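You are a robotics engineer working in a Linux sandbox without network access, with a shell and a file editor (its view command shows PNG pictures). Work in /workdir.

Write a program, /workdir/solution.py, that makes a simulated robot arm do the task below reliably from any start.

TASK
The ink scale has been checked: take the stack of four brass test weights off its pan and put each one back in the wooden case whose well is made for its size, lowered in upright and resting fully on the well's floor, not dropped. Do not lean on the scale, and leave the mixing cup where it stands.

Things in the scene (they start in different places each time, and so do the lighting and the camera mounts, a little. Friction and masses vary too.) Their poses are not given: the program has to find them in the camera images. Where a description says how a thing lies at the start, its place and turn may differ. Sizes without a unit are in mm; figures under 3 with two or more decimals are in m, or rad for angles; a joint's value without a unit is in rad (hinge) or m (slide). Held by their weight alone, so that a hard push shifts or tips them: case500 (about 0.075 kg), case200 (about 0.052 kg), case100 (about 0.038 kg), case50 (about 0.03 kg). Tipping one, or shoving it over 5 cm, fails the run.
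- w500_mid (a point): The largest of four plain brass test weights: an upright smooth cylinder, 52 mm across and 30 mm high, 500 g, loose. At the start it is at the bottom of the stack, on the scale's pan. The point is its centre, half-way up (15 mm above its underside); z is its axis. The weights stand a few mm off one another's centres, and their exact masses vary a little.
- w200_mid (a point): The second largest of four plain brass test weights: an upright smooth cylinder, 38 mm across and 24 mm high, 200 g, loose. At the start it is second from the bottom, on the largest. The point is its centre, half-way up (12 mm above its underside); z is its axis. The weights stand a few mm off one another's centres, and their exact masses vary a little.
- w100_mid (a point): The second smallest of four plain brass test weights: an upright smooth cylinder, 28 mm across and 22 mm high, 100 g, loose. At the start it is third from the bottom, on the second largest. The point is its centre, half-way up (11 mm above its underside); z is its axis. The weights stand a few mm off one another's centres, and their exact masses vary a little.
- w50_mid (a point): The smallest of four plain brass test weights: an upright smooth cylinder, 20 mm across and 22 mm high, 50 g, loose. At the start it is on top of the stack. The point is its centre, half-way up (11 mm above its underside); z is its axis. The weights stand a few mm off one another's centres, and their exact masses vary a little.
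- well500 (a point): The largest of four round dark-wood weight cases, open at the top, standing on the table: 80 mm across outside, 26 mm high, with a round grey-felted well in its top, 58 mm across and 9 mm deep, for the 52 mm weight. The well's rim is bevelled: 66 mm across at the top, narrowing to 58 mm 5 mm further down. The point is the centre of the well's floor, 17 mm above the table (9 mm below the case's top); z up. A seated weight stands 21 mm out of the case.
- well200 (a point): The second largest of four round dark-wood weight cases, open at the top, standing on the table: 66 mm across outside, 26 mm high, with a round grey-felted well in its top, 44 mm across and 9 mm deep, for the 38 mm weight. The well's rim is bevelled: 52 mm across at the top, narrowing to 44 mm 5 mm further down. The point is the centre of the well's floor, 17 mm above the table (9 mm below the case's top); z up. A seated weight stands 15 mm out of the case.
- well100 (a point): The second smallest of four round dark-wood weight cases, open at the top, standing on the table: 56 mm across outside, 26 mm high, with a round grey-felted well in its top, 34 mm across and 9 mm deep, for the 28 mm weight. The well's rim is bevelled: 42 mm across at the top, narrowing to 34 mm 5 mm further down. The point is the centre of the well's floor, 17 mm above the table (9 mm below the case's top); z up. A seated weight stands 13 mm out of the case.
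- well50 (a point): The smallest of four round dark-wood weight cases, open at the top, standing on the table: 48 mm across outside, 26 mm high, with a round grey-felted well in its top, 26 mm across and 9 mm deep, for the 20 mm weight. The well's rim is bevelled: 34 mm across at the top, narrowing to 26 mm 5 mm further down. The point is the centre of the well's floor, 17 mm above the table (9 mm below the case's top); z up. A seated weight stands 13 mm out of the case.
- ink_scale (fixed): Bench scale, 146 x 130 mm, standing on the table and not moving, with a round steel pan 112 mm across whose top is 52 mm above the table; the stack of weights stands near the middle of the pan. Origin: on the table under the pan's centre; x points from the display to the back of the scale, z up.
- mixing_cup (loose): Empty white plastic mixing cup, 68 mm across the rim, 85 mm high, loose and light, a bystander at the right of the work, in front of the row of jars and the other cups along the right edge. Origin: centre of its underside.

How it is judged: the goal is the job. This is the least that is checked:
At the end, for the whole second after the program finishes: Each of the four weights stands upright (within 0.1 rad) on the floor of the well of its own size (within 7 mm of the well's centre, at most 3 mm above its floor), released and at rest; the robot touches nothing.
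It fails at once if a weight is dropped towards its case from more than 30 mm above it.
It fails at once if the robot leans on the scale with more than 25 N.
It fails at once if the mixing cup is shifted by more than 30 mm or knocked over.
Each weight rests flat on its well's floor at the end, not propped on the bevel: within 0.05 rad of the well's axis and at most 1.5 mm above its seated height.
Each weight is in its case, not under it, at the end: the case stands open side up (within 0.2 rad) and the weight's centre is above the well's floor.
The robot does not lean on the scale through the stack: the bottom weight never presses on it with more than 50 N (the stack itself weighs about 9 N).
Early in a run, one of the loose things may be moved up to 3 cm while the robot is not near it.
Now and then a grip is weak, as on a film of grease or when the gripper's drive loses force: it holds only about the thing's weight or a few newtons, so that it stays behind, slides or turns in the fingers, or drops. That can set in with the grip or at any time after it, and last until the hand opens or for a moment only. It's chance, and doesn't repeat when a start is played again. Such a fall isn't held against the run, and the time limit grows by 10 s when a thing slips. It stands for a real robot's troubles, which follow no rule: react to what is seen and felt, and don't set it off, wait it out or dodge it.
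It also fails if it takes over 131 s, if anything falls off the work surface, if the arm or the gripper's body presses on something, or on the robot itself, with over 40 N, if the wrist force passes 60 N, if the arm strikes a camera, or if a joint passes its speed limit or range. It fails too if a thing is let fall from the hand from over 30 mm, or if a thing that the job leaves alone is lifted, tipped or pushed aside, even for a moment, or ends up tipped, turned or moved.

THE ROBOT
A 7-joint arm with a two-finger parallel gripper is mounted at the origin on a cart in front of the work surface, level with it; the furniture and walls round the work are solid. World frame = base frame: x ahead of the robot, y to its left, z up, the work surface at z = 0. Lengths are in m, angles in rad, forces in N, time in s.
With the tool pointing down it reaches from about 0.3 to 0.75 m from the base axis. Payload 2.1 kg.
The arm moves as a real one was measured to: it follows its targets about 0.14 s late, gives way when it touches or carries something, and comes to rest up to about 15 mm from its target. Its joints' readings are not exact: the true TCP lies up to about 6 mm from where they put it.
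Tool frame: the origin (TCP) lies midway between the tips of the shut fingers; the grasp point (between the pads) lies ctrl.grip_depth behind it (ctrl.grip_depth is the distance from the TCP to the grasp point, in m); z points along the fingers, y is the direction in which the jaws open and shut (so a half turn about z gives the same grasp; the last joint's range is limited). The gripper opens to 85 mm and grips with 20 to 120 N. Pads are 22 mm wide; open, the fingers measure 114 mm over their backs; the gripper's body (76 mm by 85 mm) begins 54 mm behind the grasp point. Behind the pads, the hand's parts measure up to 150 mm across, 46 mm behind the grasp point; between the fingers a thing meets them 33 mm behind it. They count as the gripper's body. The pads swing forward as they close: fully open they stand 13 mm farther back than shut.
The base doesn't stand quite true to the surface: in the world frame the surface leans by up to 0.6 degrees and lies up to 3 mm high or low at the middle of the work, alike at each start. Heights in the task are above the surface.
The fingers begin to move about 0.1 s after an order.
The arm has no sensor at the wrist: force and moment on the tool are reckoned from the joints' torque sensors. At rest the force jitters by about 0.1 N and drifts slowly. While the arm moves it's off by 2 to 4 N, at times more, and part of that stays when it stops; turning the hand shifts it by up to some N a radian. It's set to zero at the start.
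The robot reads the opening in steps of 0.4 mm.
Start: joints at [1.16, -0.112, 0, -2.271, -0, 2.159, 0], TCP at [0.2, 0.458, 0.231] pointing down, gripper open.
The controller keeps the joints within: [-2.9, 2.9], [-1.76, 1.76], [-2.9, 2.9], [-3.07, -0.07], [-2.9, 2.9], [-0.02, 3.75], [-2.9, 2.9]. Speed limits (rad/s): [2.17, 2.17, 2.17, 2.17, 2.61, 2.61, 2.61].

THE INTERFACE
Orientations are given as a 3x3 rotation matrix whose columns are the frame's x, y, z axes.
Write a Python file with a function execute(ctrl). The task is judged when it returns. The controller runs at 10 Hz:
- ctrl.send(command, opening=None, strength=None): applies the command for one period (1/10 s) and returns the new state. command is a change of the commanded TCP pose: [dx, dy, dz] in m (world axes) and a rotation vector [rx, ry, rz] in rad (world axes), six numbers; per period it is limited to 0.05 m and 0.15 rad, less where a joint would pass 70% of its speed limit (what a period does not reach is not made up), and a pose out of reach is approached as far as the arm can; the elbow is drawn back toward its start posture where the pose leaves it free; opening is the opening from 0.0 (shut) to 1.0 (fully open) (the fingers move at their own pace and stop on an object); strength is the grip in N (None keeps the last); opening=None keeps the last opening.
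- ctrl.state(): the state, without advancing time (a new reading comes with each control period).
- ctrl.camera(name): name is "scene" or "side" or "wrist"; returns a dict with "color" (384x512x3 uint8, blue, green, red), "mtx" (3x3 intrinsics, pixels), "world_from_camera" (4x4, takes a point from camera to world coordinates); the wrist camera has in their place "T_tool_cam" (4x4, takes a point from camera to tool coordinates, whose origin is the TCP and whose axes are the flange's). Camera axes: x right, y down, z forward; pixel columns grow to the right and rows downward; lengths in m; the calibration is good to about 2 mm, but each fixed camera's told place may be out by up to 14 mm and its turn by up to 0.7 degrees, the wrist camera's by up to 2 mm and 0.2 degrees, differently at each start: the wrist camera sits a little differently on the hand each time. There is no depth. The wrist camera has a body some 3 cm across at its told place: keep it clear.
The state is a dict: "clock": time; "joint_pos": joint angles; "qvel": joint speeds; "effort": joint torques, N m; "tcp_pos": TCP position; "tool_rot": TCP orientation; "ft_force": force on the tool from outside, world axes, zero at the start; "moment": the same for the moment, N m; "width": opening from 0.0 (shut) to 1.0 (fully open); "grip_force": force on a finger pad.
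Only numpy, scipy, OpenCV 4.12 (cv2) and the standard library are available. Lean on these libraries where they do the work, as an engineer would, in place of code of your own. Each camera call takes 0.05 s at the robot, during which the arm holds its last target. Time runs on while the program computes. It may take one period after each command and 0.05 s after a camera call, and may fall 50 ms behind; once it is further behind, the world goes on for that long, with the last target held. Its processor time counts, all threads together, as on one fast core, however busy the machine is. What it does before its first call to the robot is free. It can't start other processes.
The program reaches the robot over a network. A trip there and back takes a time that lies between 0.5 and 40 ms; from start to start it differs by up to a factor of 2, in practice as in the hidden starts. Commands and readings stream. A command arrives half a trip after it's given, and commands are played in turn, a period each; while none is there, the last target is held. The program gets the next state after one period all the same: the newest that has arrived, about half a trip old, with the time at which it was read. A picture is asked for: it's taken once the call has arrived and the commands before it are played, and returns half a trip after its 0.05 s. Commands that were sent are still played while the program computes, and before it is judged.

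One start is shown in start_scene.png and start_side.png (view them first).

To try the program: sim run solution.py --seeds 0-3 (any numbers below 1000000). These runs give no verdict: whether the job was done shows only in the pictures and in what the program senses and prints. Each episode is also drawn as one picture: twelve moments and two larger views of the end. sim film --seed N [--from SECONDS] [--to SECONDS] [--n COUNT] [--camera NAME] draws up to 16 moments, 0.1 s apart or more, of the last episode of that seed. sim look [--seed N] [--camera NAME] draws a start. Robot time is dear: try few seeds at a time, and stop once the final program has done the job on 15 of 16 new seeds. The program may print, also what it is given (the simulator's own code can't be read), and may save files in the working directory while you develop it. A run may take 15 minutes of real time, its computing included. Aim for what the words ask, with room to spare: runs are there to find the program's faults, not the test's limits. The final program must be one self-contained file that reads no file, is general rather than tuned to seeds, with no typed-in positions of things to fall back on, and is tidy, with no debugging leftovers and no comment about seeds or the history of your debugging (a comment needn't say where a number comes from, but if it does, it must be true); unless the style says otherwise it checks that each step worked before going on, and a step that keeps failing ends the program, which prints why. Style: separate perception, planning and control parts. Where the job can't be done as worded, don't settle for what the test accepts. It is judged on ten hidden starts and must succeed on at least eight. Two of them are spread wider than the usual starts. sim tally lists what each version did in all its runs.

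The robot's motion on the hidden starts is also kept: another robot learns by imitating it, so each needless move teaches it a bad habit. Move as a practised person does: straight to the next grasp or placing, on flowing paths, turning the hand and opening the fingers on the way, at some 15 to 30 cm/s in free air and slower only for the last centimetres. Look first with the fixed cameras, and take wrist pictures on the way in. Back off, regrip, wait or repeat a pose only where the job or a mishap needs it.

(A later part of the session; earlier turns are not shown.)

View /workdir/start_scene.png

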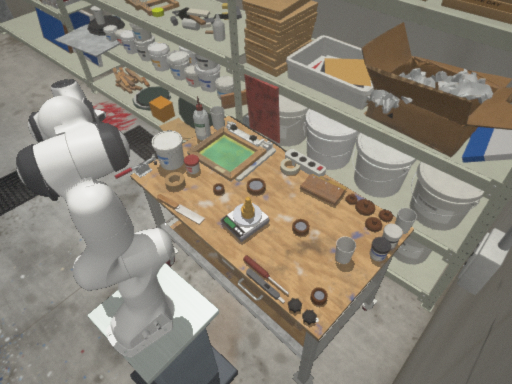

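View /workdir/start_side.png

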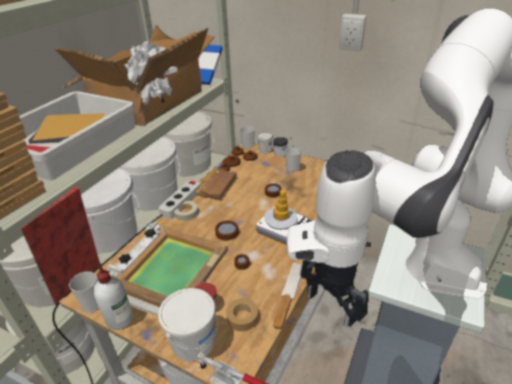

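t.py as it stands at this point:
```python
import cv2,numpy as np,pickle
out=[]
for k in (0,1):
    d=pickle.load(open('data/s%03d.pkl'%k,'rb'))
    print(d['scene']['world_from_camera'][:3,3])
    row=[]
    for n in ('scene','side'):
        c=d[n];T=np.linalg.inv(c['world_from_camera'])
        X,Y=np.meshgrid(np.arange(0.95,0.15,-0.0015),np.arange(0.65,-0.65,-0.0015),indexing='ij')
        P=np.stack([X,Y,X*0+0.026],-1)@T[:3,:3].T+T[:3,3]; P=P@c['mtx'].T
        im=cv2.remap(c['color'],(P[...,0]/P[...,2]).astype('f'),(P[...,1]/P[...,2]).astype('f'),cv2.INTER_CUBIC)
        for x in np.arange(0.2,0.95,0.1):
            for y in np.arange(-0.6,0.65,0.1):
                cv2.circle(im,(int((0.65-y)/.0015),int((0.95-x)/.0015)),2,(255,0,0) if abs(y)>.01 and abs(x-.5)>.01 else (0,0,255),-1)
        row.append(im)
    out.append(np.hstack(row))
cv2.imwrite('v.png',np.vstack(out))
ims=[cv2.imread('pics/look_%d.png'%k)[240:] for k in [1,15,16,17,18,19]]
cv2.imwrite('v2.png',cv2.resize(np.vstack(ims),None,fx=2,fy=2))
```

```bash
cd /workdir; cat > explore.py <<'E'
import numpy as np, pickle
from scipy.spatial.transform import Rotation as Ro
def execute(ctrl):
    log=[];pics=[]
    s=ctrl.state(); C={'p':s['tcp_pos'].copy(),'R':s['tool_rot'].copy()}
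    def step(p,R,op=None):
        d=np.r_[p-C['p'],Ro.from_matrix(R@C['R'].T).as_rotvec()]
        s=ctrl.send(d,op); C['p']=p.copy();C['R']=R
        log.append(dict(s,cp=p.copy(),cR=R,op=op)); return s
    def pic(tag):
        a=ctrl.state();c=ctrl.camera('wrist');b=ctrl.state();pics.append((tag,len(log),a,b,c))
    def move(p,yaw,T,op=None,every=0,tag=''):
        p=np.array(p);p0=C['p'].copy();R0=C['R'];R1=Ro.from_euler('z',yaw).as_matrix()@np.diag([1,-1,-1.])
        rv=Ro.from_matrix(R1@R0.T).as_rotvec();n=int(T*10)
        for i in range(1,n+1):
            u=i/n;u=u**3*(10-15*u+6*u*u)
            step(p0+(p-p0)*u,Ro.from_rotvec(rv*u).as_matrix()@R0,op)
            if every and i%every==0: pic(tag+'m')
    def hold(n,op=None):
        for i in range(n): step(C['p'],C['R'],op)
    move([0.47,0.09,0.26],0.2,2.4,0.5,4,'a');hold(10);pic('stack26')
    move([0.47,0.09,0.18],0.2,1.0,0.5,3,'b');hold(8);pic('stack18')
    move([0.527,-0.305,0.19],-0.3,2.4,0.3,4,'c');hold(8);pic('c50_19')
    move([0.527,-0.305,0.07],-0.3,1.2,0.3,3,'d');hold(8);pic('c50_07')
    move([0.5,-0.137,0.10],0,1.4,0.0,0);hold(6);pic('c100_10')
    move([0.6,-0.12,0.03],0,1.2,0.0,0);hold(6)
    f0=ctrl.state()['ft_force'][2]
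    for i in range(40):
        s=step(C['p']-[0,0,0.002],C['R'])
        if s['ft_force'][2]-f0>10: break
    hold(5);pic('touch')
    move([0.615,0.01,0.10],0,1.4,1.0,0);hold(6);pic('c200_10')
    for i in range(12): step(C['p']+[0.001,0,0],C['R'])
    hold(4)
    for i in range(12): step(C['p']+[0,0.001,0],C['R'])
    hold(4)
    pickle.dump((log,pics),open('data/ex.pkl','wb'))
E
sim run explore.py --seeds 1; cat > t.py <<'E'
import pickle,numpy as np,cv2
from scipy.spatial.transform import Rotation as Ro
np.set_printoptions(precision=1,suppress=True,linewidth=200)
log,pics=pickle.load(open('data/ex.pkl','rb'))
for i,s in enumerate(log): print(i,'%.3f'%s['clock'],s['cp']*1e3,(s['tcp_pos']-s['cp'])*1e3,Ro.from_matrix(s['tool_rot']@s['cR'].T).as_rotvec()*1e3,s['ft_force'],'%.1f'%(s['width']*85),s['op'])
for t,i,a,b,c in pics: print(t,i,a['clock'],b['clock'])
ims=[cv2.putText(c['color'].copy(),t,(5,20),0,.6,(0,255,0)) for t,i,a,b,c in pics]
ims=ims[3:]
while len(ims)%4: ims.append(ims[0]*0)
cv2.imwrite('v.png',np.vstack([np.hstack(ims[i:i+4]) for i in range(0,len(ims),4)]))
E
python3 t.py
```

View /workdir/v.png

```text
seed 1: ran (24.64 s)
  peaks (forces smoothed over 0.04 s; joint_speed as a share of its limit): {'wrist_N': 21.25, 'joint_speed': 0.27}
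seed 1 drawn, picture: /workdir/pics/film_3_1.png
1 run
0 0.100 [199.7 457.9 231.1] [-0.2  0.2 -0. ] [-0.   0.   0.6] [ 0. -0.  0.] 85.2 0.5
1 0.200 [200.9 456.2 231.2] [-1.4  1.9 -0.2] [-0.   0.   4.9] [-0.1 -0.  -0.2] 73.0 0.5
2 0.300 [203.9 452.2 231.5] [-4.   5.6 -0.6] [-0.3  0.2 14.4] [-0.3  1.4  0.2] 58.9 0.5
3 0.400 [209.1 445.  232.1] [-7.1 11.  -1.9] [-1.6  1.3 27.7] [-0.7  1.7  0.4] 44.1 0.5
4 0.550 [217.  434.4 232.9] [-7.8 16.2 -4.9] [-5.4  4.3 37.7] [-1.   0.9 -0.2] 42.6 0.5
5 0.650 [227.5 420.  234. ] [-11.2  24.4  -7.3] [-7.7  7.  56.6] [-0.9  3.   0. ] 42.6 0.5
6 0.750 [240.7 402.1 235.4] [-14.   31.8  -9.2] [-8.3 10.  73.3] [-1.6  2.6 -1.3] 42.6 0.5
7 0.850 [256.3 380.9 237.1] [-16.   38.2 -10. ] [-5.8 13.2 85.9] [-1.3  1.4  0.3] 42.6 0.5
8 1.000 [274.  356.8 239. ] [-12.4  36.   -8.8] [ 1.5 16.3 80.6] [-1.9  0.7  0.4] 42.6 0.5
9 1.100 [293.3 330.5 241.1] [-17.7  42.9  -8.6] [ 2.7 15.3 99.1] [-1.5  1.3 -1. ] 42.6 0.5
10 1.200 [313.7 302.7 243.3] [-20.4  46.8  -8.6] [  2.4  13.8 110.5] [-2.3  1.4  0.2] 42.6 0.5
11 1.300 [334.8 274.1 245.5] [-20.7  47.5  -8.4] [  3.   12.8 116.1] [-2.6  1.5  0.8] 42.6 0.5
12 1.458 [355.8 245.4 247.8] [-12.9  34.8  -6.9] [ 8.  12.1 90.4] [-3.6  0.7 -0.4] 42.6 0.5
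13 1.558 [376.3 217.6 250. ] [-18.5  40.5  -7.2] [  9.3  10.4 106.2] [-2.9  1.4  0.3] 42.6 0.5
14 1.658 [395.6 191.3 252. ] [-20.9  41.6  -8.3] [ 10.7   8.3 110.1] [-3.3  0.8 -0.9] 42.6 0.5
15 1.758 [413.2 167.3 253.9] [-21.6  37.8  -9.8] [ 13.2   7.2 104.4] [-3.7 -0.  -0.5] 42.6 0.5
16 1.908 [428.8 146.  255.6] [-16.8  23.8  -8.1] [20.6  2.4 71.1] [-3.8 -1.   0.3] 42.6 0.5
17 2.008 [442.  128.1 257. ] [-20.1  25.   -6.1] [25.5 -2.2 74.4] [-4.5  0.7 -0.6] 42.6 0.5
18 2.108 [452.6 113.8 258.1] [-20.3  23.   -3.7] [27.9 -7.3 69.9] [-4.  -0.4  0.7] 42.6 0.5
19 2.208 [460.4 103.1 259. ] [-17.7  18.   -2.2] [ 26.7 -11.2  58.6] [-4.   0.1  0.2] 42.6 0.5
20 2.358 [465.7  95.9 259.5] [-11.    8.4  -1.9] [ 19.9 -13.   36.6] [-4.7  0.  -0.4] 42.6 0.5
21 2.458 [468.6  91.9 259.9] [-8.6  6.2 -2.7] [ 14.9 -12.7  32.2] [-6.  -0.2 -1. ] 42.6 0.5
22 2.558 [469.8  90.2 260. ] [-5.8  3.  -3.3] [ 11.  -12.1  25.2] [-5.1  0.7  0.1] 42.6 0.5
23 2.658 [470.  90. 260.] [-3.3 -0.1 -3.6] [  7.7 -11.7  18.3] [-5.6 -0.1 -0.5] 42.6 0.5
24 2.808 [470.  90. 260.] [-2.  -1.8 -3.6] [  3.5 -11.8  14.9] [-5.9  1.2 -0.7] 42.6 None
25 2.908 [470.  90. 260.] [-2.  -1.8 -3.4] [  1.4 -12.3  15.4] [-6.4  1.  -0.7] 42.6 None
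26 3.008 [470.  90. 260.] [-2.  -1.8 -3. ] [ -0.8 -13.   15.9] [-6.5  0.8 -0.3] 42.6 None
27 3.108 [470.  90. 260.] [-2.  -2.  -2.7] [ -3.1 -13.8  15.7] [-6.2  1.  -0.4] 42.6 None
28 3.208 [470.  90. 260.] [-1.9 -2.5 -2.6] [ -5.3 -14.5  15.1] [-5.4  0.8 -0.2] 42.6 None
29 3.308 [470.  90. 260.] [-1.8 -3.  -2.5] [ -7.5 -15.   14.4] [-5.8  0.8 -0.2] 42.6 None
30 3.408 [470.  90. 260.] [-1.8 -3.2 -2.5] [ -8.7 -15.1  13.2] [-6.   1.   0.2] 42.6 None
31 3.508 [470.  90. 260.] [-1.8 -3.2 -2.6] [ -9.4 -15.1  11.8] [-5.6  1.4 -0.2] 42.6 None
32 3.608 [470.  90. 260.] [-1.8 -3.2 -2.6] [ -9.9 -15.   10.5] [-5.1  1.6 -0.3] 42.6 None
33 3.708 [470.  90. 260.] [-1.9 -3.2 -2.7] [-10.4 -14.9   9.2] [-5.2  1.5 -0.8] 42.6 None
34 3.858 [470.   90.  259.3] [-1.9 -3.2 -2. ] [-11.  -14.8   7.6] [-5.5  1.8 -1. ] 42.6 0.5
35 3.958 [470.   90.  255.4] [-2.  -3.2  1.6] [-11.3 -14.1   6.4] [-5.5  1.5  0.1] 42.6 0.5
36 4.058 [470.  90. 247.] [-2.2 -3.3  8.6] [-12.3 -11.1   4.9] [-5.5  0.8 -0. ] 42.6 0.5
37 4.217 [470.   90.  234.6] [-2.6 -3.5 14.9] [-15.9  -1.3   2.4] [-5.6 -0.5  0.5] 42.6 0.5
38 4.317 [470.  90. 220.] [-1.5 -3.  21.9] [-16.1  -0.9   0.5] [-5.1  0.1  2. ] 42.6 0.5
39 4.417 [470.   90.  205.4] [-0.8 -2.7 24.3] [-16.4  -1.1  -1.4] [-5.4 -1.2  0.8] 42.6 0.5
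40 4.567 [470.  90. 193.] [-1.3 -2.8 15.7] [-19.2   3.4  -3.5] [-4.2  0.1  0.4] 42.6 0.5
41 4.667 [470.   90.  184.6] [-1.3 -2.8 12.8] [-19.8   4.8  -3.9] [-4.9  1.   0.4] 42.6 0.5
42 4.767 [470.   90.  180.7] [-1.3 -2.8  7.5] [-20.4   5.9  -4. ] [-5.1  0.5  1.5] 42.6 0.5
43 4.917 [470.  90. 180.] [-1.3 -3.1  0.4] [-21.6   8.1  -4.3] [-5.5 -0.6  0.6] 42.6 0.5
44 5.017 [470.  90. 180.] [-1.1 -3.1 -0.6] [-21.7   8.3  -4.4] [-4.8 -0.9  1. ] 42.6 None
45 5.117 [470.  90. 180.] [-1.  -3.1 -0.5] [-21.3   7.7  -4.5] [-4.9 -0.4  1.5] 42.6 None
46 5.217 [470.  90. 180.] [-0.9 -3.1 -0.4] [-21.2   7.4  -4.6] [-4.9 -0.1  1.6] 42.6 None
47 5.317 [470.  90. 180.] [-0.9 -3.1 -0.4] [-21.1   7.3  -4.6] [-4.9  0.   1.7] 42.6 None
48 5.417 [470.  90. 180.] [-0.9 -3.1 -0.4] [-21.1   7.3  -4.6] [-5.  -0.2  1.7] 42.6 None
49 5.517 [470.  90. 180.] [-0.9 -3.1 -0.3] [-21.    7.3  -4.6] [-5.  -0.2  1.7] 42.6 None
50 5.617 [470.  90. 180.] [-0.9 -3.1 -0.3] [-21.    7.2  -4.6] [-5.3 -0.2  1.7] 42.6 None
51 5.717 [470.  90. 180.] [-0.9 -3.1 -0.3] [-21.    7.2  -4.6] [-5.3 -0.2  1.7] 42.6 None
52 5.867 [470.   89.7 180. ] [-0.9 -2.8 -0.2] [-21.    7.1  -4.3] [-5.4 -0.4  1.7] 42.6 0.3
53 5.967 [470.3  88.  180.1] [-1.1 -1.3 -0.3] [-21.    7.1  -2.5] [-6.   0.2  1.6] 29.3 0.3
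54 6.067 [470.9  83.7 180.2] [-1.5  1.8 -0.4] [-21.1   7.2   1.3] [-4.7  0.7  0.9] 25.5 0.3
55 6.167 [472.   76.  180.4] [-2.   6.4 -0.5] [-21.    7.3   6.8] [-6.2  0.6  0.4] 25.5 0.3
56 6.317 [473.7  64.5 180.6] [-2.3  9.7 -0.8] [-20.9   7.7  11.3] [-5.8  2.2  0.2] 25.5 0.3
57 6.417 [475.9  49.1 181. ] [-3.4 17.3 -1.2] [-20.7   8.2  20. ] [-5.3  2.3 -0.1] 25.5 0.3
58 6.517 [478.7  29.9 181.5] [-4.6 24.4 -1.8] [-20.    8.9  28. ] [-5.4  2.1  0.3] 25.5 0.3
59 6.617 [482.    7.1 182.1] [-6.2 29.6 -2.4] [-18.3   9.9  34.6] [-5.3  2.3  0.4] 25.5 0.3
60 6.767 [485.7 -18.7 182.8] [-8.2 25.6 -3.1] [-15.2   9.9  31.9] [-5.2  1.4  0.4] 25.5 0.3
61 6.867 [489.8 -46.9 183.5] [-11.   34.1  -2.8] [-13.2   8.1  41.2] [-5.7  2.7 -0.2] 25.5 0.3
62 6.967 [494.1 -76.8 184.2] [-12.6  39.8  -1.6] [-12.1   3.6  47.6] [-5.2  2.2 -0.4] 25.5 0.3
63 7.067 [ 498.5 -107.5  185. ] [-13.3  41.8  -0.4] [-13.2  -1.6  51.3] [-7.2  0.5  0.7] 25.5 0.3
64 7.225 [ 502.9 -138.2  185.8] [-12.1  29.6   0.1] [-15.2  -7.5  39.7] [-6.3  0.6 -0.3] 25.5 0.3
65 7.325 [ 507.2 -168.1  186.5] [-12.6  37.   -0.5] [-15.9 -10.3  46.3] [-6.9  2.1 -0. ] 25.5 0.3
66 7.425 [ 511.3 -196.3  187.2] [-12.6  40.   -0.7] [-16.3 -11.8  47.7] [-7.3  1.8 -0.2] 25.5 0.3
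67 7.525 [ 515.  -222.1  187.9] [-12.6  38.2  -0.5] [-16.5 -11.8  44.8] [-7.6  1.3  0.1] 25.5 0.3
68 7.675 [ 518.3 -244.9  188.5] [-11.4  24.4  -0.7] [-18.2  -9.3  30.1] [-7.   1.6  0.2] 25.5 0.3
69 7.775 [ 521.1 -264.1  189. ] [-11.2  25.6  -1.4] [-18.5  -7.3  29.6] [-7.2  2.2 -0.1] 25.5 0.3
70 7.875 [ 523.3 -279.5  189.4] [-10.3  23.9  -1.5] [-18.9  -5.9  25.8] [-6.6  2.1 -0.3] 25.5 0.3
71 7.975 [ 525.  -291.   189.6] [-9.4 19.  -1.5] [-19.9  -4.5  19.5] [-6.5  2.2  0.5] 25.5 0.3
72 8.125 [ 526.1 -298.7  189.8] [-8.   7.9 -2. ] [-22.   -1.4   7.5] [-6.9  1.9  0.1] 25.5 0.3
73 8.225 [ 526.7 -303.   189.9] [-7.3  4.9 -2.5] [-23.3   0.8   3.6] [-7.5  3.  -0.6] 25.5 0.3
74 8.325 [ 527.  -304.7  190. ] [-6.2  2.1 -2.7] [-24.    2.    0.6] [-7.1  1.7  0.4] 25.5 0.3
75 8.425 [ 527. -305.  190.] [-5.   0.2 -2.7] [-23.4   2.1  -1.2] [-8.5  2.2 -0.4] 25.5 0.3
76 8.575 [ 527. -305.  190.] [-3.8 -0.4 -2.7] [-21.1   1.1  -1.6] [-8.4  1.9  0. ] 25.5 None
77 8.675 [ 527. -305.  190.] [-3.3  0.1 -2.7] [-19.4   0.1  -1. ] [-8.6  1.6  0.4] 25.5 None
78 8.775 [ 527. -305.  190.] [-2.9  0.6 -2.8] [-17.4  -0.9  -0.4] [-8.2  2.3 -0. ] 25.5 None
79 8.875 [ 527. -305.  190.] [-2.6  1.  -3. ] [-15.4  -1.8  -0.1] [-8.7  1.8  0.8] 25.5 None
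80 8.975 [ 527. -305.  190.] [-2.3  1.3 -3.2] [-13.4  -2.8  -0. ] [-8.9  1.9  0.2] 25.5 None
81 9.075 [ 527. -305.  190.] [-2.1  1.5 -3.3] [-11.5  -3.7  -0.1] [-8.2  1.1  0. ] 25.5 None
82 9.175 [ 527. -305.  190.] [-1.9  1.7 -3.4] [-9.7 -4.7 -0.1] [-8.   0.5  0.6] 25.5 None
83 9.275 [ 527. -305.  190.] [-1.6  1.9 -3.5] [-8.  -5.6 -0. ] [-8.5  1.3  0. ] 25.5 None
84 9.425 [ 527.  -305.   189.4] [-1.4  2.2 -3. ] [-5.9 -6.7 -0. ] [-8.5  1.2  0.2] 25.5 0.3
85 9.525 [ 527.  -305.   185.7] [-1.3  2.5  0.4] [-4.4 -7.1  0.1] [-8.1  1.3  0.7] 25.5 0.3
86 9.625 [ 527.  -305.   177.6] [-1.3  2.9  7.5] [-2.3 -6.3  0.3] [-7.6  1.3  1.9] 25.5 0.3
87 9.783 [ 527.  -305.   164.8] [-2.4  3.6 14.1] [2.9 1.5 0.3] [-9.1  0.6  1.4] 25.5 0.3
88 9.883 [ 527.  -305.   148.4] [-1.7  3.  23. ] [2.8 3.6 0.3] [-7.9  1.6  1.5] 25.5 0.3
89 9.983 [ 527. -305.  130.] [-0.9  2.2 28.5] [0.6 4.4 0.5] [-7.5  1.2  1.4] 25.5 0.3
90 10.133 [ 527.  -305.   111.6] [-1.3  1.5 21.8] [-1.6  9.8  1. ] [-6.1  0.8  1.5] 25.5 0.3
91 10.233 [ 527.  -305.    95.2] [-1.3  1.1 22.2] [-3.7 11.9  1.5] [-7.6  1.4  1.1] 25.5 0.3
92 10.333 [ 527.  -305.    82.4] [-1.5  0.8 19. ] [-5.4 13.4  2.2] [-7.3  1.6  0.3] 25.5 0.3
93 10.483 [ 527.  -305.    74.3] [-2.1  0.6  7.7] [-6.  17.   2.7] [-6.8  2.2  1.9] 25.5 0.3
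94 10.583 [ 527.  -305.    70.6] [-1.9  0.4  3.5] [-6.1 17.5  2.8] [-6.9  1.8 -0. ] 25.5 0.3
95 10.683 [ 527. -305.   70.] [-1.7  0.4 -0.3] [-5.4 17.1  2.8] [-7.4  0.9  0.5] 25.5 0.3
96 10.833 [ 527. -305.   70.] [-1.5  0.5 -1.7] [-3.8 15.7  2.3] [-6.4  1.   1.5] 25.5 None
97 10.933 [ 527. -305.   70.] [-1.2  0.6 -1.8] [-2.9 14.5  2.1] [-6.7  1.   0.7] 25.5 None
98 11.033 [ 527. -305.   70.] [-1.1  0.8 -1.9] [-1.7 13.6  1.9] [-6.4  1.6  0.8] 25.5 None
99 11.133 [ 527. -305.   70.] [-0.9  1.  -1.9] [-0.3 12.7  1.7] [-6.7  1.3  0.1] 25.5 None
100 11.233 [ 527. -305.   70.] [-0.7  1.3 -2. ] [ 1.  11.9  1.4] [-7.2  0.5  0.6] 25.5 None
101 11.333 [ 527. -305.   70.] [-0.6  1.5 -2.1] [ 2.3 11.1  1.2] [-7.   0.4  0.5] 25.5 None
102 11.433 [ 527. -305.   70.] [-0.5  1.6 -2.2] [ 3.6 10.4  0.9] [-7.   0.3  0.5] 25.5 None
103 11.533 [ 527. -305.   70.] [-0.4  1.8 -2.3] [4.7 9.7 0.7] [-6.6  0.   0.7] 25.5 None
104 11.683 [ 526.9 -304.5   70.1] [-0.1  1.5 -2.4] [ 6.2  8.8 -0.6] [-7.1 -0.   0.2] 25.5 0.0
105 11.783 [ 526.4 -301.1   70.7] [ 0.7 -1.3 -3.1] [ 7.2  8.3 -6.1] [-7.6 -0.1 -0.3] 12.2 0.0
106 11.883 [ 525.1 -293.3   72.1] [ 2.9 -7.2 -4.6] [  8.8   7.6 -17.3] [-7.1 -0.4 -0.1] 0.4 0.0
107 11.983 [ 523.1 -280.7   74.3] [  6.5 -15.   -7.9] [ 11.3   7.  -32.3] [-7.8 -0.9  0.3] 0.0 0.0
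108 12.083 [ 520.3 -263.6   77.4] [ 10.2 -23.2 -12.2] [ 13.8   7.4 -46.6] [-7.4 -0.8 -0.1] 0.0 0.0
109 12.183 [ 517.1 -243.2   81. ] [ 13.1 -29.9 -15.6] [ 16.5   8.2 -58.7] [-7.3 -1.3 -0.6] 0.0 0.0
110 12.283 [ 513.5 -221.    85. ] [ 15.3 -33.6 -17. ] [ 18.5   9.2 -66.6] [-7.3 -0.6  0.4] 0.0 0.0
111 12.383 [ 509.9 -198.8   89. ] [ 16.9 -33.5 -16.7] [ 19.9   9.9 -68.4] [-5.7 -0.8 -1.1] 0.0 0.0
112 12.483 [ 506.7 -178.4   92.6] [ 17.3 -29.8 -15.1] [ 21.   10.5 -64.3] [-6.8 -0.  -0.4] 0.0 0.0
113 12.583 [ 503.9 -161.3   95.7] [ 16.4 -23.7 -13. ] [ 21.7  10.8 -55.6] [-5.6  0.7 -0.3] 0.0 0.0
114 12.683 [ 501.9 -148.7   97.9] [ 14.3 -16.5 -10.8] [ 21.8  11.1 -44.4] [-6.3 -0.6 -0.1] 0.0 0.0
115 12.783 [ 500.6 -140.9   99.3] [11.5 -9.3 -8.7] [ 21.5  11.3 -32.4] [-6.7  0.3 -1.2] 0.0 0.0
116 12.883 [ 500.1 -137.5   99.9] [ 8.6 -3.1 -7. ] [ 20.8  11.3 -21.8] [-5.7  0.2 -0.6] 0.0 0.0
117 12.983 [ 500. -137.  100.] [ 6.3  0.8 -6. ] [ 19.9  11.2 -14.8] [-4.7 -1.3 -0.2] 0.0 0.0
118 13.083 [ 500. -137.  100.] [ 5.   1.7 -5.7] [ 19.3  11.2 -13.1] [-5.4 -0.7  0.1] 0.0 None
119 13.183 [ 500. -137.  100.] [ 4.6  1.8 -6. ] [ 19.3  11.3 -13.1] [-5.7 -1.  -0. ] 0.0 None
120 13.283 [ 500. -137.  100.] [ 4.5  1.9 -6.1] [ 19.3  11.3 -13.1] [-5.5 -0.5  0.4] 0.0 None
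121 13.383 [ 500. -137.  100.] [ 4.5  1.8 -6.1] [ 19.2  11.2 -13.1] [-5.4 -0.7  0.5] 0.0 None
122 13.483 [ 500. -137.  100.] [ 4.5  1.8 -6.1] [ 19.2  11.2 -13.1] [-5.3 -0.5  0.6] 0.0 None
123 13.583 [ 500. -137.  100.] [ 4.5  1.8 -6.1] [ 19.2  11.2 -13.1] [-5.3 -0.7  0.6] 0.0 None
124 13.742 [ 500.5 -136.9   99.6] [ 4.   1.8 -5.7] [ 19.2  11.1 -13.1] [-5.2 -0.5  0.5] 0.0 0.0
125 13.842 [ 503.5 -136.4   97.5] [ 1.1  1.2 -3.6] [ 19.1  10.7 -13. ] [-5.3 -0.3 -0. ] 0.0 0.0
126 13.942 [ 510.4 -135.2   92.8] [-5.   0.5  1.4] [ 18.6   8.8 -12. ] [-5.9 -0.5 -0.9] 0.0 0.0
127 14.042 [ 521.  -133.4   85.3] [-14.    0.    8.6] [17.5  4.9 -8.6] [-6.5 -0.6  0.6] 0.0 0.0
128 14.142 [ 534.7 -131.1   75.7] [-23.7   0.2  15.7] [16.9  0.8 -2.4] [-7.3 -0.1  1.1] 0.0 0.0
129 14.242 [ 550.  -128.5   65. ] [-30.6   0.6  21. ] [17.2 -2.2  3.5] [-7.3 -0.2  1. ] 0.0 0.0
130 14.342 [ 565.3 -125.9   54.3] [-33.4   0.9  23.3] [17.5 -3.2  6. ] [-7.9 -0.9  0.8] 0.0 0.0
131 14.442 [ 579.  -123.6   44.7] [-32.3   1.6  22. ] [18.5 -2.4  7.1] [-7.8  0.1  0.1] 0.0 0.0
132 14.542 [ 589.6 -121.8   37.2] [-28.3   2.7  17.6] [20.2 -0.4  7.7] [-6.   0.8  0.4] 0.0 0.0
133 14.642 [ 596.5 -120.6   32.5] [-22.2   3.8  11.1] [22.1  1.5  8.1] [-6.6  0.2  1.5] 0.0 0.0
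134 14.742 [ 599.5 -120.1   30.4] [-15.1   4.9   4.4] [23.7  2.2  8.4] [-5.8  0.  -0.2] 0.0 0.0
135 14.842 [ 600. -120.   30.] [-9.1  5.3 -0.9] [24.6  1.9  8.6] [-6.   1.4 -0.3] 0.0 0.0
136 14.942 [ 600. -120.   30.] [-5.6  4.9 -3.1] [24.3  0.8  8.7] [-7.5  0.8  0.3] 0.0 None
137 15.042 [ 600. -120.   30.] [-4.2  4.1 -3. ] [23.3 -0.8  8.2] [-7.4 -0.2 -0.2] 0.0 None
138 15.142 [ 600. -120.   30.] [-3.5  3.5 -2.4] [22.5 -2.2  7.8] [-7.1 -1.   0.7] 0.0 None
139 15.242 [ 600. -120.   30.] [-3.3  3.2 -2.2] [21.9 -2.6  7.7] [-6.9 -0.2 -0.4] 0.0 None
140 15.342 [ 600. -120.   30.] [-3.3  3.2 -2.2] [21.3 -2.5  7.8] [-6.8 -0.2 -0.7] 0.0 None
141 15.442 [ 600. -120.   30.] [-3.3  3.2 -2.2] [20.8 -2.4  8.1] [-6.6 -0.2 -0.4] 0.0 None
142 15.542 [ 600. -120.   28.] [-3.3  3.1 -0.3] [20.2 -2.2  8.3] [-6.7 -0.3 -0.7] 0.0 None
143 15.642 [ 600. -120.   26.] [-3.3  3.   1.7] [19.7 -2.1  8.4] [-7.  -0.5 -0.9] 0.0 None
144 15.742 [ 600. -120.   24.] [-3.6  3.   3.3] [19.3 -1.2  8.5] [-7.3  0.4 -0.4] 0.0 None
145 15.842 [ 600. -120.   22.] [-4.2  3.   4. ] [19.3  0.9  8.5] [-7.   0.1 -0.5] 0.0 None
146 15.942 [ 600. -120.   20.] [-5.1  3.1  4.1] [19.5  3.9  8.6] [-6.4  0.   0.5] 0.0 None
147 16.042 [ 600. -120.   18.] [-5.7  3.1  4. ] [19.5  5.5  8.6] [-7.2 -0.5  1.3] 0.0 None
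148 16.142 [ 600. -120.   16.] [-6.   3.1  3.8] [19.3  6.1  8.6] [-5.7 -1.1  0.7] 0.0 None
149 16.242 [ 600. -120.   14.] [-6.2  3.1  3.7] [19.   6.4  8.6] [-6.2  0.2  1.4] 0.0 None
150 16.342 [ 600. -120.   12.] [-6.3  3.1  3.6] [18.7  6.5  8.6] [-5.7 -0.3  1.1] 0.0 None
151 16.442 [ 600. -120.   10.] [-6.5  3.1  3.6] [18.4  6.6  8.6] [-6.1  0.   1.2] 0.0 None
152 16.542 [ 600. -120.    8.] [-6.7  3.   3.7] [18.1  6.7  8.6] [-6.1  0.8  1.4] 0.0 None
153 16.642 [ 600. -120.    6.] [-6.8  3.   3.8] [17.9  6.7  8.7] [-6.3  1.   1.4] 0.0 None
154 16.742 [ 600. -120.    4.] [-6.9  3.   3.8] [17.6  6.8  8.7] [-6.5  0.1  1.5] 0.0 None
155 16.842 [ 600. -120.    2.] [-6.9  3.   3.9] [17.4  6.8  8.7] [-6.2  0.6  1.2] 0.0 None
156 16.942 [ 600. -120.   -0.] [-6.6  2.8  5.3] [17.   6.3  8.7] [-8.3  0.5  4.1] -0.0 None
157 17.042 [ 600. -120.   -2.] [-6.6  2.8  7.3] [16.8  6.4  8.8] [-8.5  0.4  4.7] -0.0 None
158 17.142 [ 600. -120.   -4.] [-6.6  2.8  9.3] [16.5  6.5  8.9] [-8.8  0.7  5.8] -0.0 None
159 17.242 [ 600. -120.   -6.] [-6.7  2.8 11.2] [16.2  6.6  9.1] [-8.9  1.   6.9] -0.0 None
160 17.342 [ 600. -120.   -8.] [-6.7  2.8 13.2] [16.   6.7  9.2] [-9.1  0.9  7.8] -0.0 None
161 17.442 [ 600. -120.  -10.] [-6.7  2.8 15.2] [15.8  6.8  9.3] [-9.2  0.9  9. ] -0.0 None
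162 17.542 [ 600. -120.  -12.] [-6.7  2.8 17.1] [15.6  6.9  9.4] [-9.6  1.  10.2] -0.0 None
163 17.642 [ 600. -120.  -12.] [-6.7  2.8 17.1] [15.4  6.9  9.5] [-9.7  1.2 10.6] -0.0 None
164 17.742 [ 600. -120.  -12.] [-6.7  2.8 17.1] [15.2  6.9  9.6] [-9.8  1.3 10.7] -0.0 None
165 17.842 [ 600. -120.  -12.] [-6.7  2.8 17.1] [15.1  7.   9.7] [-9.8  1.5 11. ] -0.0 None
166 17.942 [ 600. -120.  -12.] [-6.7  2.8 17.1] [14.9  7.   9.8] [-9.9  1.4 11.2] -0.0 None
167 18.042 [ 600. -120.  -12.] [-6.7  2.8 17.1] [14.8  7.1  9.9] [-10.    1.5  11.2] -0.0 None
168 18.192 [ 600.  -119.6  -11.6] [-6.8  2.4 16.7] [14.6  7.1 10. ] [-10.    1.2  11.5] -0.0 1.0
169 18.292 [ 600.3 -117.    -9.4] [-6.8  5.5 14.9] [16.9  9.9 14. ] [-13.5   6.5  14.6] 13.3 1.0
170 18.392 [ 601.  -111.    -4.2] [-7.4  6.9  9.5] [17.7 14.4 15.8] [-11.2   5.    8. ] 28.1 1.0
171 18.492 [ 602.2 -101.2    4.2] [-6.8  0.6 -0.2] [16.3 10.4 16.6] [-6.7 -0.3  0.2] 43.0 1.0
172 18.592 [603.7 -88.   15.6] [ -7.6 -10.5 -12.1] [15.7  9.1 14.2] [-6.4 -1.4 -0.5] 57.8 1.0
173 18.692 [605.5 -72.2  29.2] [ -5.5 -20.3 -23.4] [14.6  3.7 11.4] [-7.  -1.7 -1. ] 71.9 1.0
174 18.792 [607.5 -55.   44. ] [ -1.9 -25.3 -31.5] [13.3 -3.4 10. ] [-5.3 -2.1 -1.5] 84.4 1.0
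175 18.892 [609.5 -37.8  58.8] [  0.7 -25.2 -34.3] [12.6 -5.4 10.1] [-7.1 -1.  -1.1] 85.2 1.0
176 18.992 [611.3 -22.   72.4] [  2.4 -21.8 -32.1] [12.3 -6.4 10.9] [-6.3 -1.6 -1. ] 85.2 1.0
177 19.092 [612.8  -8.8  83.8] [  3.2 -16.5 -26.8] [12.7 -7.4 11.9] [-4.8 -0.7 -0.8] 85.2 1.0
178 19.192 [614.    1.   92.2] [  3.1 -10.9 -20.3] [13.4 -8.4 12.5] [-5.8  0.4 -0.4] 85.2 1.0
179 19.292 [614.7   7.   97.4] [  2.7  -5.7 -14.2] [13.9 -9.  12.7] [-5.   0.6 -1. ] 85.2 1.0
180 19.392 [615.    9.6  99.6] [ 2.4 -1.7 -9.5] [13.9 -9.2 12.7] [-5.1 -1.  -0.9] 85.2 1.0
181 19.492 [615.  10. 100.] [ 2.2  0.7 -6.9] [13.8 -9.  12.4] [-5.9 -1.3  0.1] 85.2 1.0
182 19.592 [615.  10. 100.] [ 2.1  1.1 -6.6] [13.8 -8.3 12.1] [-6.1 -1.7 -1.1] 85.2 None
183 19.692 [615.  10. 100.] [ 1.9  1.1 -6.6] [13.8 -7.6 12.1] [-6.7 -1.2 -0.6] 85.2 None
184 19.792 [615.  10. 100.] [ 1.8  1.1 -6.7] [13.8 -7.4 12.1] [-6.6 -1.2 -1. ] 85.2 None
185 19.892 [615.  10. 100.] [ 1.8  1.1 -6.7] [13.8 -7.4 12.1] [-6.6 -1.5 -1.1] 85.2 None
186 19.992 [615.  10. 100.] [ 1.8  1.1 -6.7] [13.8 -7.4 12.1] [-6.6 -1.6 -1.2] 85.2 None
187 20.092 [615.  10. 100.] [ 1.8  1.1 -6.7] [13.8 -7.4 12.1] [-6.6 -1.4 -1.3] 85.2 None
188 20.242 [616.  10. 100.] [ 0.8  1.1 -6.7] [13.8 -7.4 12.1] [-6.7 -1.5 -1.3] 85.2 None
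189 20.342 [617.  10. 100.] [-0.2  1.1 -6.7] [13.8 -7.4 12.1] [-6.6 -1.3 -1.4] 85.2 None
190 20.442 [618.  10. 100.] [-1.1  1.1 -6.5] [13.8 -7.5 12.1] [-6.2 -1.5 -1.5] 85.2 None
191 20.542 [619.  10. 100.] [-1.7  1.1 -6. ] [13.8 -7.7 12.1] [-5.8 -1.4 -0.5] 85.2 None
192 20.642 [620.  10. 100.] [-2.2  1.1 -5.3] [13.8 -7.9 12.1] [-6.2 -1.9 -0.2] 85.2 None
193 20.742 [621.  10. 100.] [-2.6  1.1 -4.5] [13.8 -8.3 12.1] [-7.  -1.4  0.2] 85.2 None
194 20.842 [622.  10. 100.] [-3.   1.1 -3.8] [13.8 -8.6 12.1] [-6.7 -1.4 -0.7] 85.2 None
195 20.942 [623.  10. 100.] [-3.5  1.  -3.1] [13.8 -8.8 12. ] [-6.8 -0.2 -0.9] 85.2 None
196 21.042 [624.  10. 100.] [-4.   0.9 -2.4] [13.7 -9.1 11.8] [-6.7 -0.6 -0.9] 85.2 None
197 21.142 [625.  10. 100.] [-4.5  0.7 -1.7] [13.6 -9.3 11.6] [-6.3 -1.  -1.7] 85.2 None
198 21.242 [626.  10. 100.] [-4.9  0.6 -1.1] [13.4 -9.6 11.4] [-5.7 -0.3 -1.1] 85.2 None
199 21.342 [627.  10. 100.] [-5.1  0.5 -0.8] [13.2 -9.7 11.4] [-6.6  0.2 -0.8] 85.2 None
200 21.442 [627.  10. 100.] [-4.3  0.5 -0.8] [12.9 -9.7 11.4] [-6.7 -0.1 -0.5] 85.2 None
201 21.542 [627.  10. 100.] [-3.7  0.5 -1. ] [12.7 -9.7 11.5] [-6.4  0.6  0. ] 85.2 None
202 21.642 [627.  10. 100.] [-3.4  0.5 -1.3] [12.5 -9.5 11.5] [-6.6  0.2  0.3] 85.2 None
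203 21.742 [627.  10. 100.] [-3.3  0.4 -1.5] [12.3 -9.4 11.6] [-6.8  0.3  0.2] 85.2 None
204 21.842 [627.  11. 100.] [-3.3 -0.6 -1.5] [12.  -9.4 11.7] [-6.5  0.5  0.4] 85.2 None
205 21.942 [627.  12. 100.] [-3.3 -1.1 -1.5] [11.9 -9.4 12.4] [-7.1 -0.3 -0.2] 85.2 None
206 22.042 [627.  13. 100.] [-3.3 -1.3 -1.4] [11.9 -9.4 13.6] [-6.5 -0.5 -0.6] 85.2 None
207 22.142 [627.  14. 100.] [-3.3 -1.2 -1.4] [11.8 -9.4 14.3] [-6.3 -0.4 -0.5] 85.2 None
208 22.242 [627.  15. 100.] [-3.3 -1.1 -1.4] [11.8 -9.4 14.7] [-5.7 -1.   0.3] 85.2 None
209 22.342 [627.  16. 100.] [-3.3 -1.  -1.4] [11.7 -9.4 14.8] [-5.9 -0.6  0.2] 85.2 None
210 22.442 [627.  17. 100.] [-3.3 -1.  -1.4] [11.7 -9.4 14.9] [-6.3 -0.9  0.1] 85.2 None
211 22.542 [627.  18. 100.] [-3.4 -1.  -1.4] [11.6 -9.3 14.9] [-6.1 -0.6  0.6] 85.2 None
212 22.642 [627.  19. 100.] [-3.4 -1.1 -1.3] [11.6 -9.3 14.9] [-6.6 -0.2  0.6] 85.2 None
213 22.742 [627.  20. 100.] [-3.4 -1.1 -1.3] [11.5 -9.3 14.9] [-5.6 -0.3  0. ] 85.2 None
214 22.842 [627.  21. 100.] [-3.4 -1.2 -1.3] [11.5 -9.3 14.9] [-5.3 -0.7  0.4] 85.2 None
215 22.942 [627.  22. 100.] [-3.4 -1.2 -1.3] [11.5 -9.3 15. ] [-5.3  0.1  0.7] 85.2 None
216 23.042 [627.  22. 100.] [-3.4 -0.2 -1.3] [11.4 -9.3 15. ] [-6.7  0.4  0.8] 85.2 None
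217 23.142 [627.  22. 100.] [-3.4  0.2 -1.3] [11.3 -9.3 15.2] [-6.3  0.2  0.9] 85.2 None
218 23.242 [627.  22. 100.] [-3.4  0.3 -1.3] [11.1 -9.3 15.2] [-6.1  0.2  0.6] 85.2 None
219 23.342 [627.  22. 100.] [-3.4  0.1 -1.3] [10.8 -9.3 15. ] [-6.4  0.   0.7] 85.2 None
am 4 0.4 0.45
am 8 0.85 0.9
am 12 1.3 1.3583
am 16 1.7583 1.8083
am 20 2.2083 2.2583
am 24 2.6583 2.7083
stack26 34 3.7083 3.7583
bm 37 4.0583 4.1167
bm 40 4.4167 4.4667
bm 43 4.7667 4.8167
stack18 52 5.7167 5.7667
cm 56 6.1667 6.2167
cm 60 6.6167 6.6667
cm 64 7.0667 7.125
cm 68 7.525 7.575
cm 72 7.975 8.025
cm 76 8.425 8.475
c50_19 84 9.275 9.325
dm 87 9.625 9.6833
dm 90 9.9833 10.0333
dm 93 10.3333 10.3833
dm 96 10.6833 10.7333
c50_07 104 11.5333 11.5833
c100_10 124 13.5833 13.6417
touch 168 18.0417 18.0917
c200_10 188 20.0917 20.1417
```

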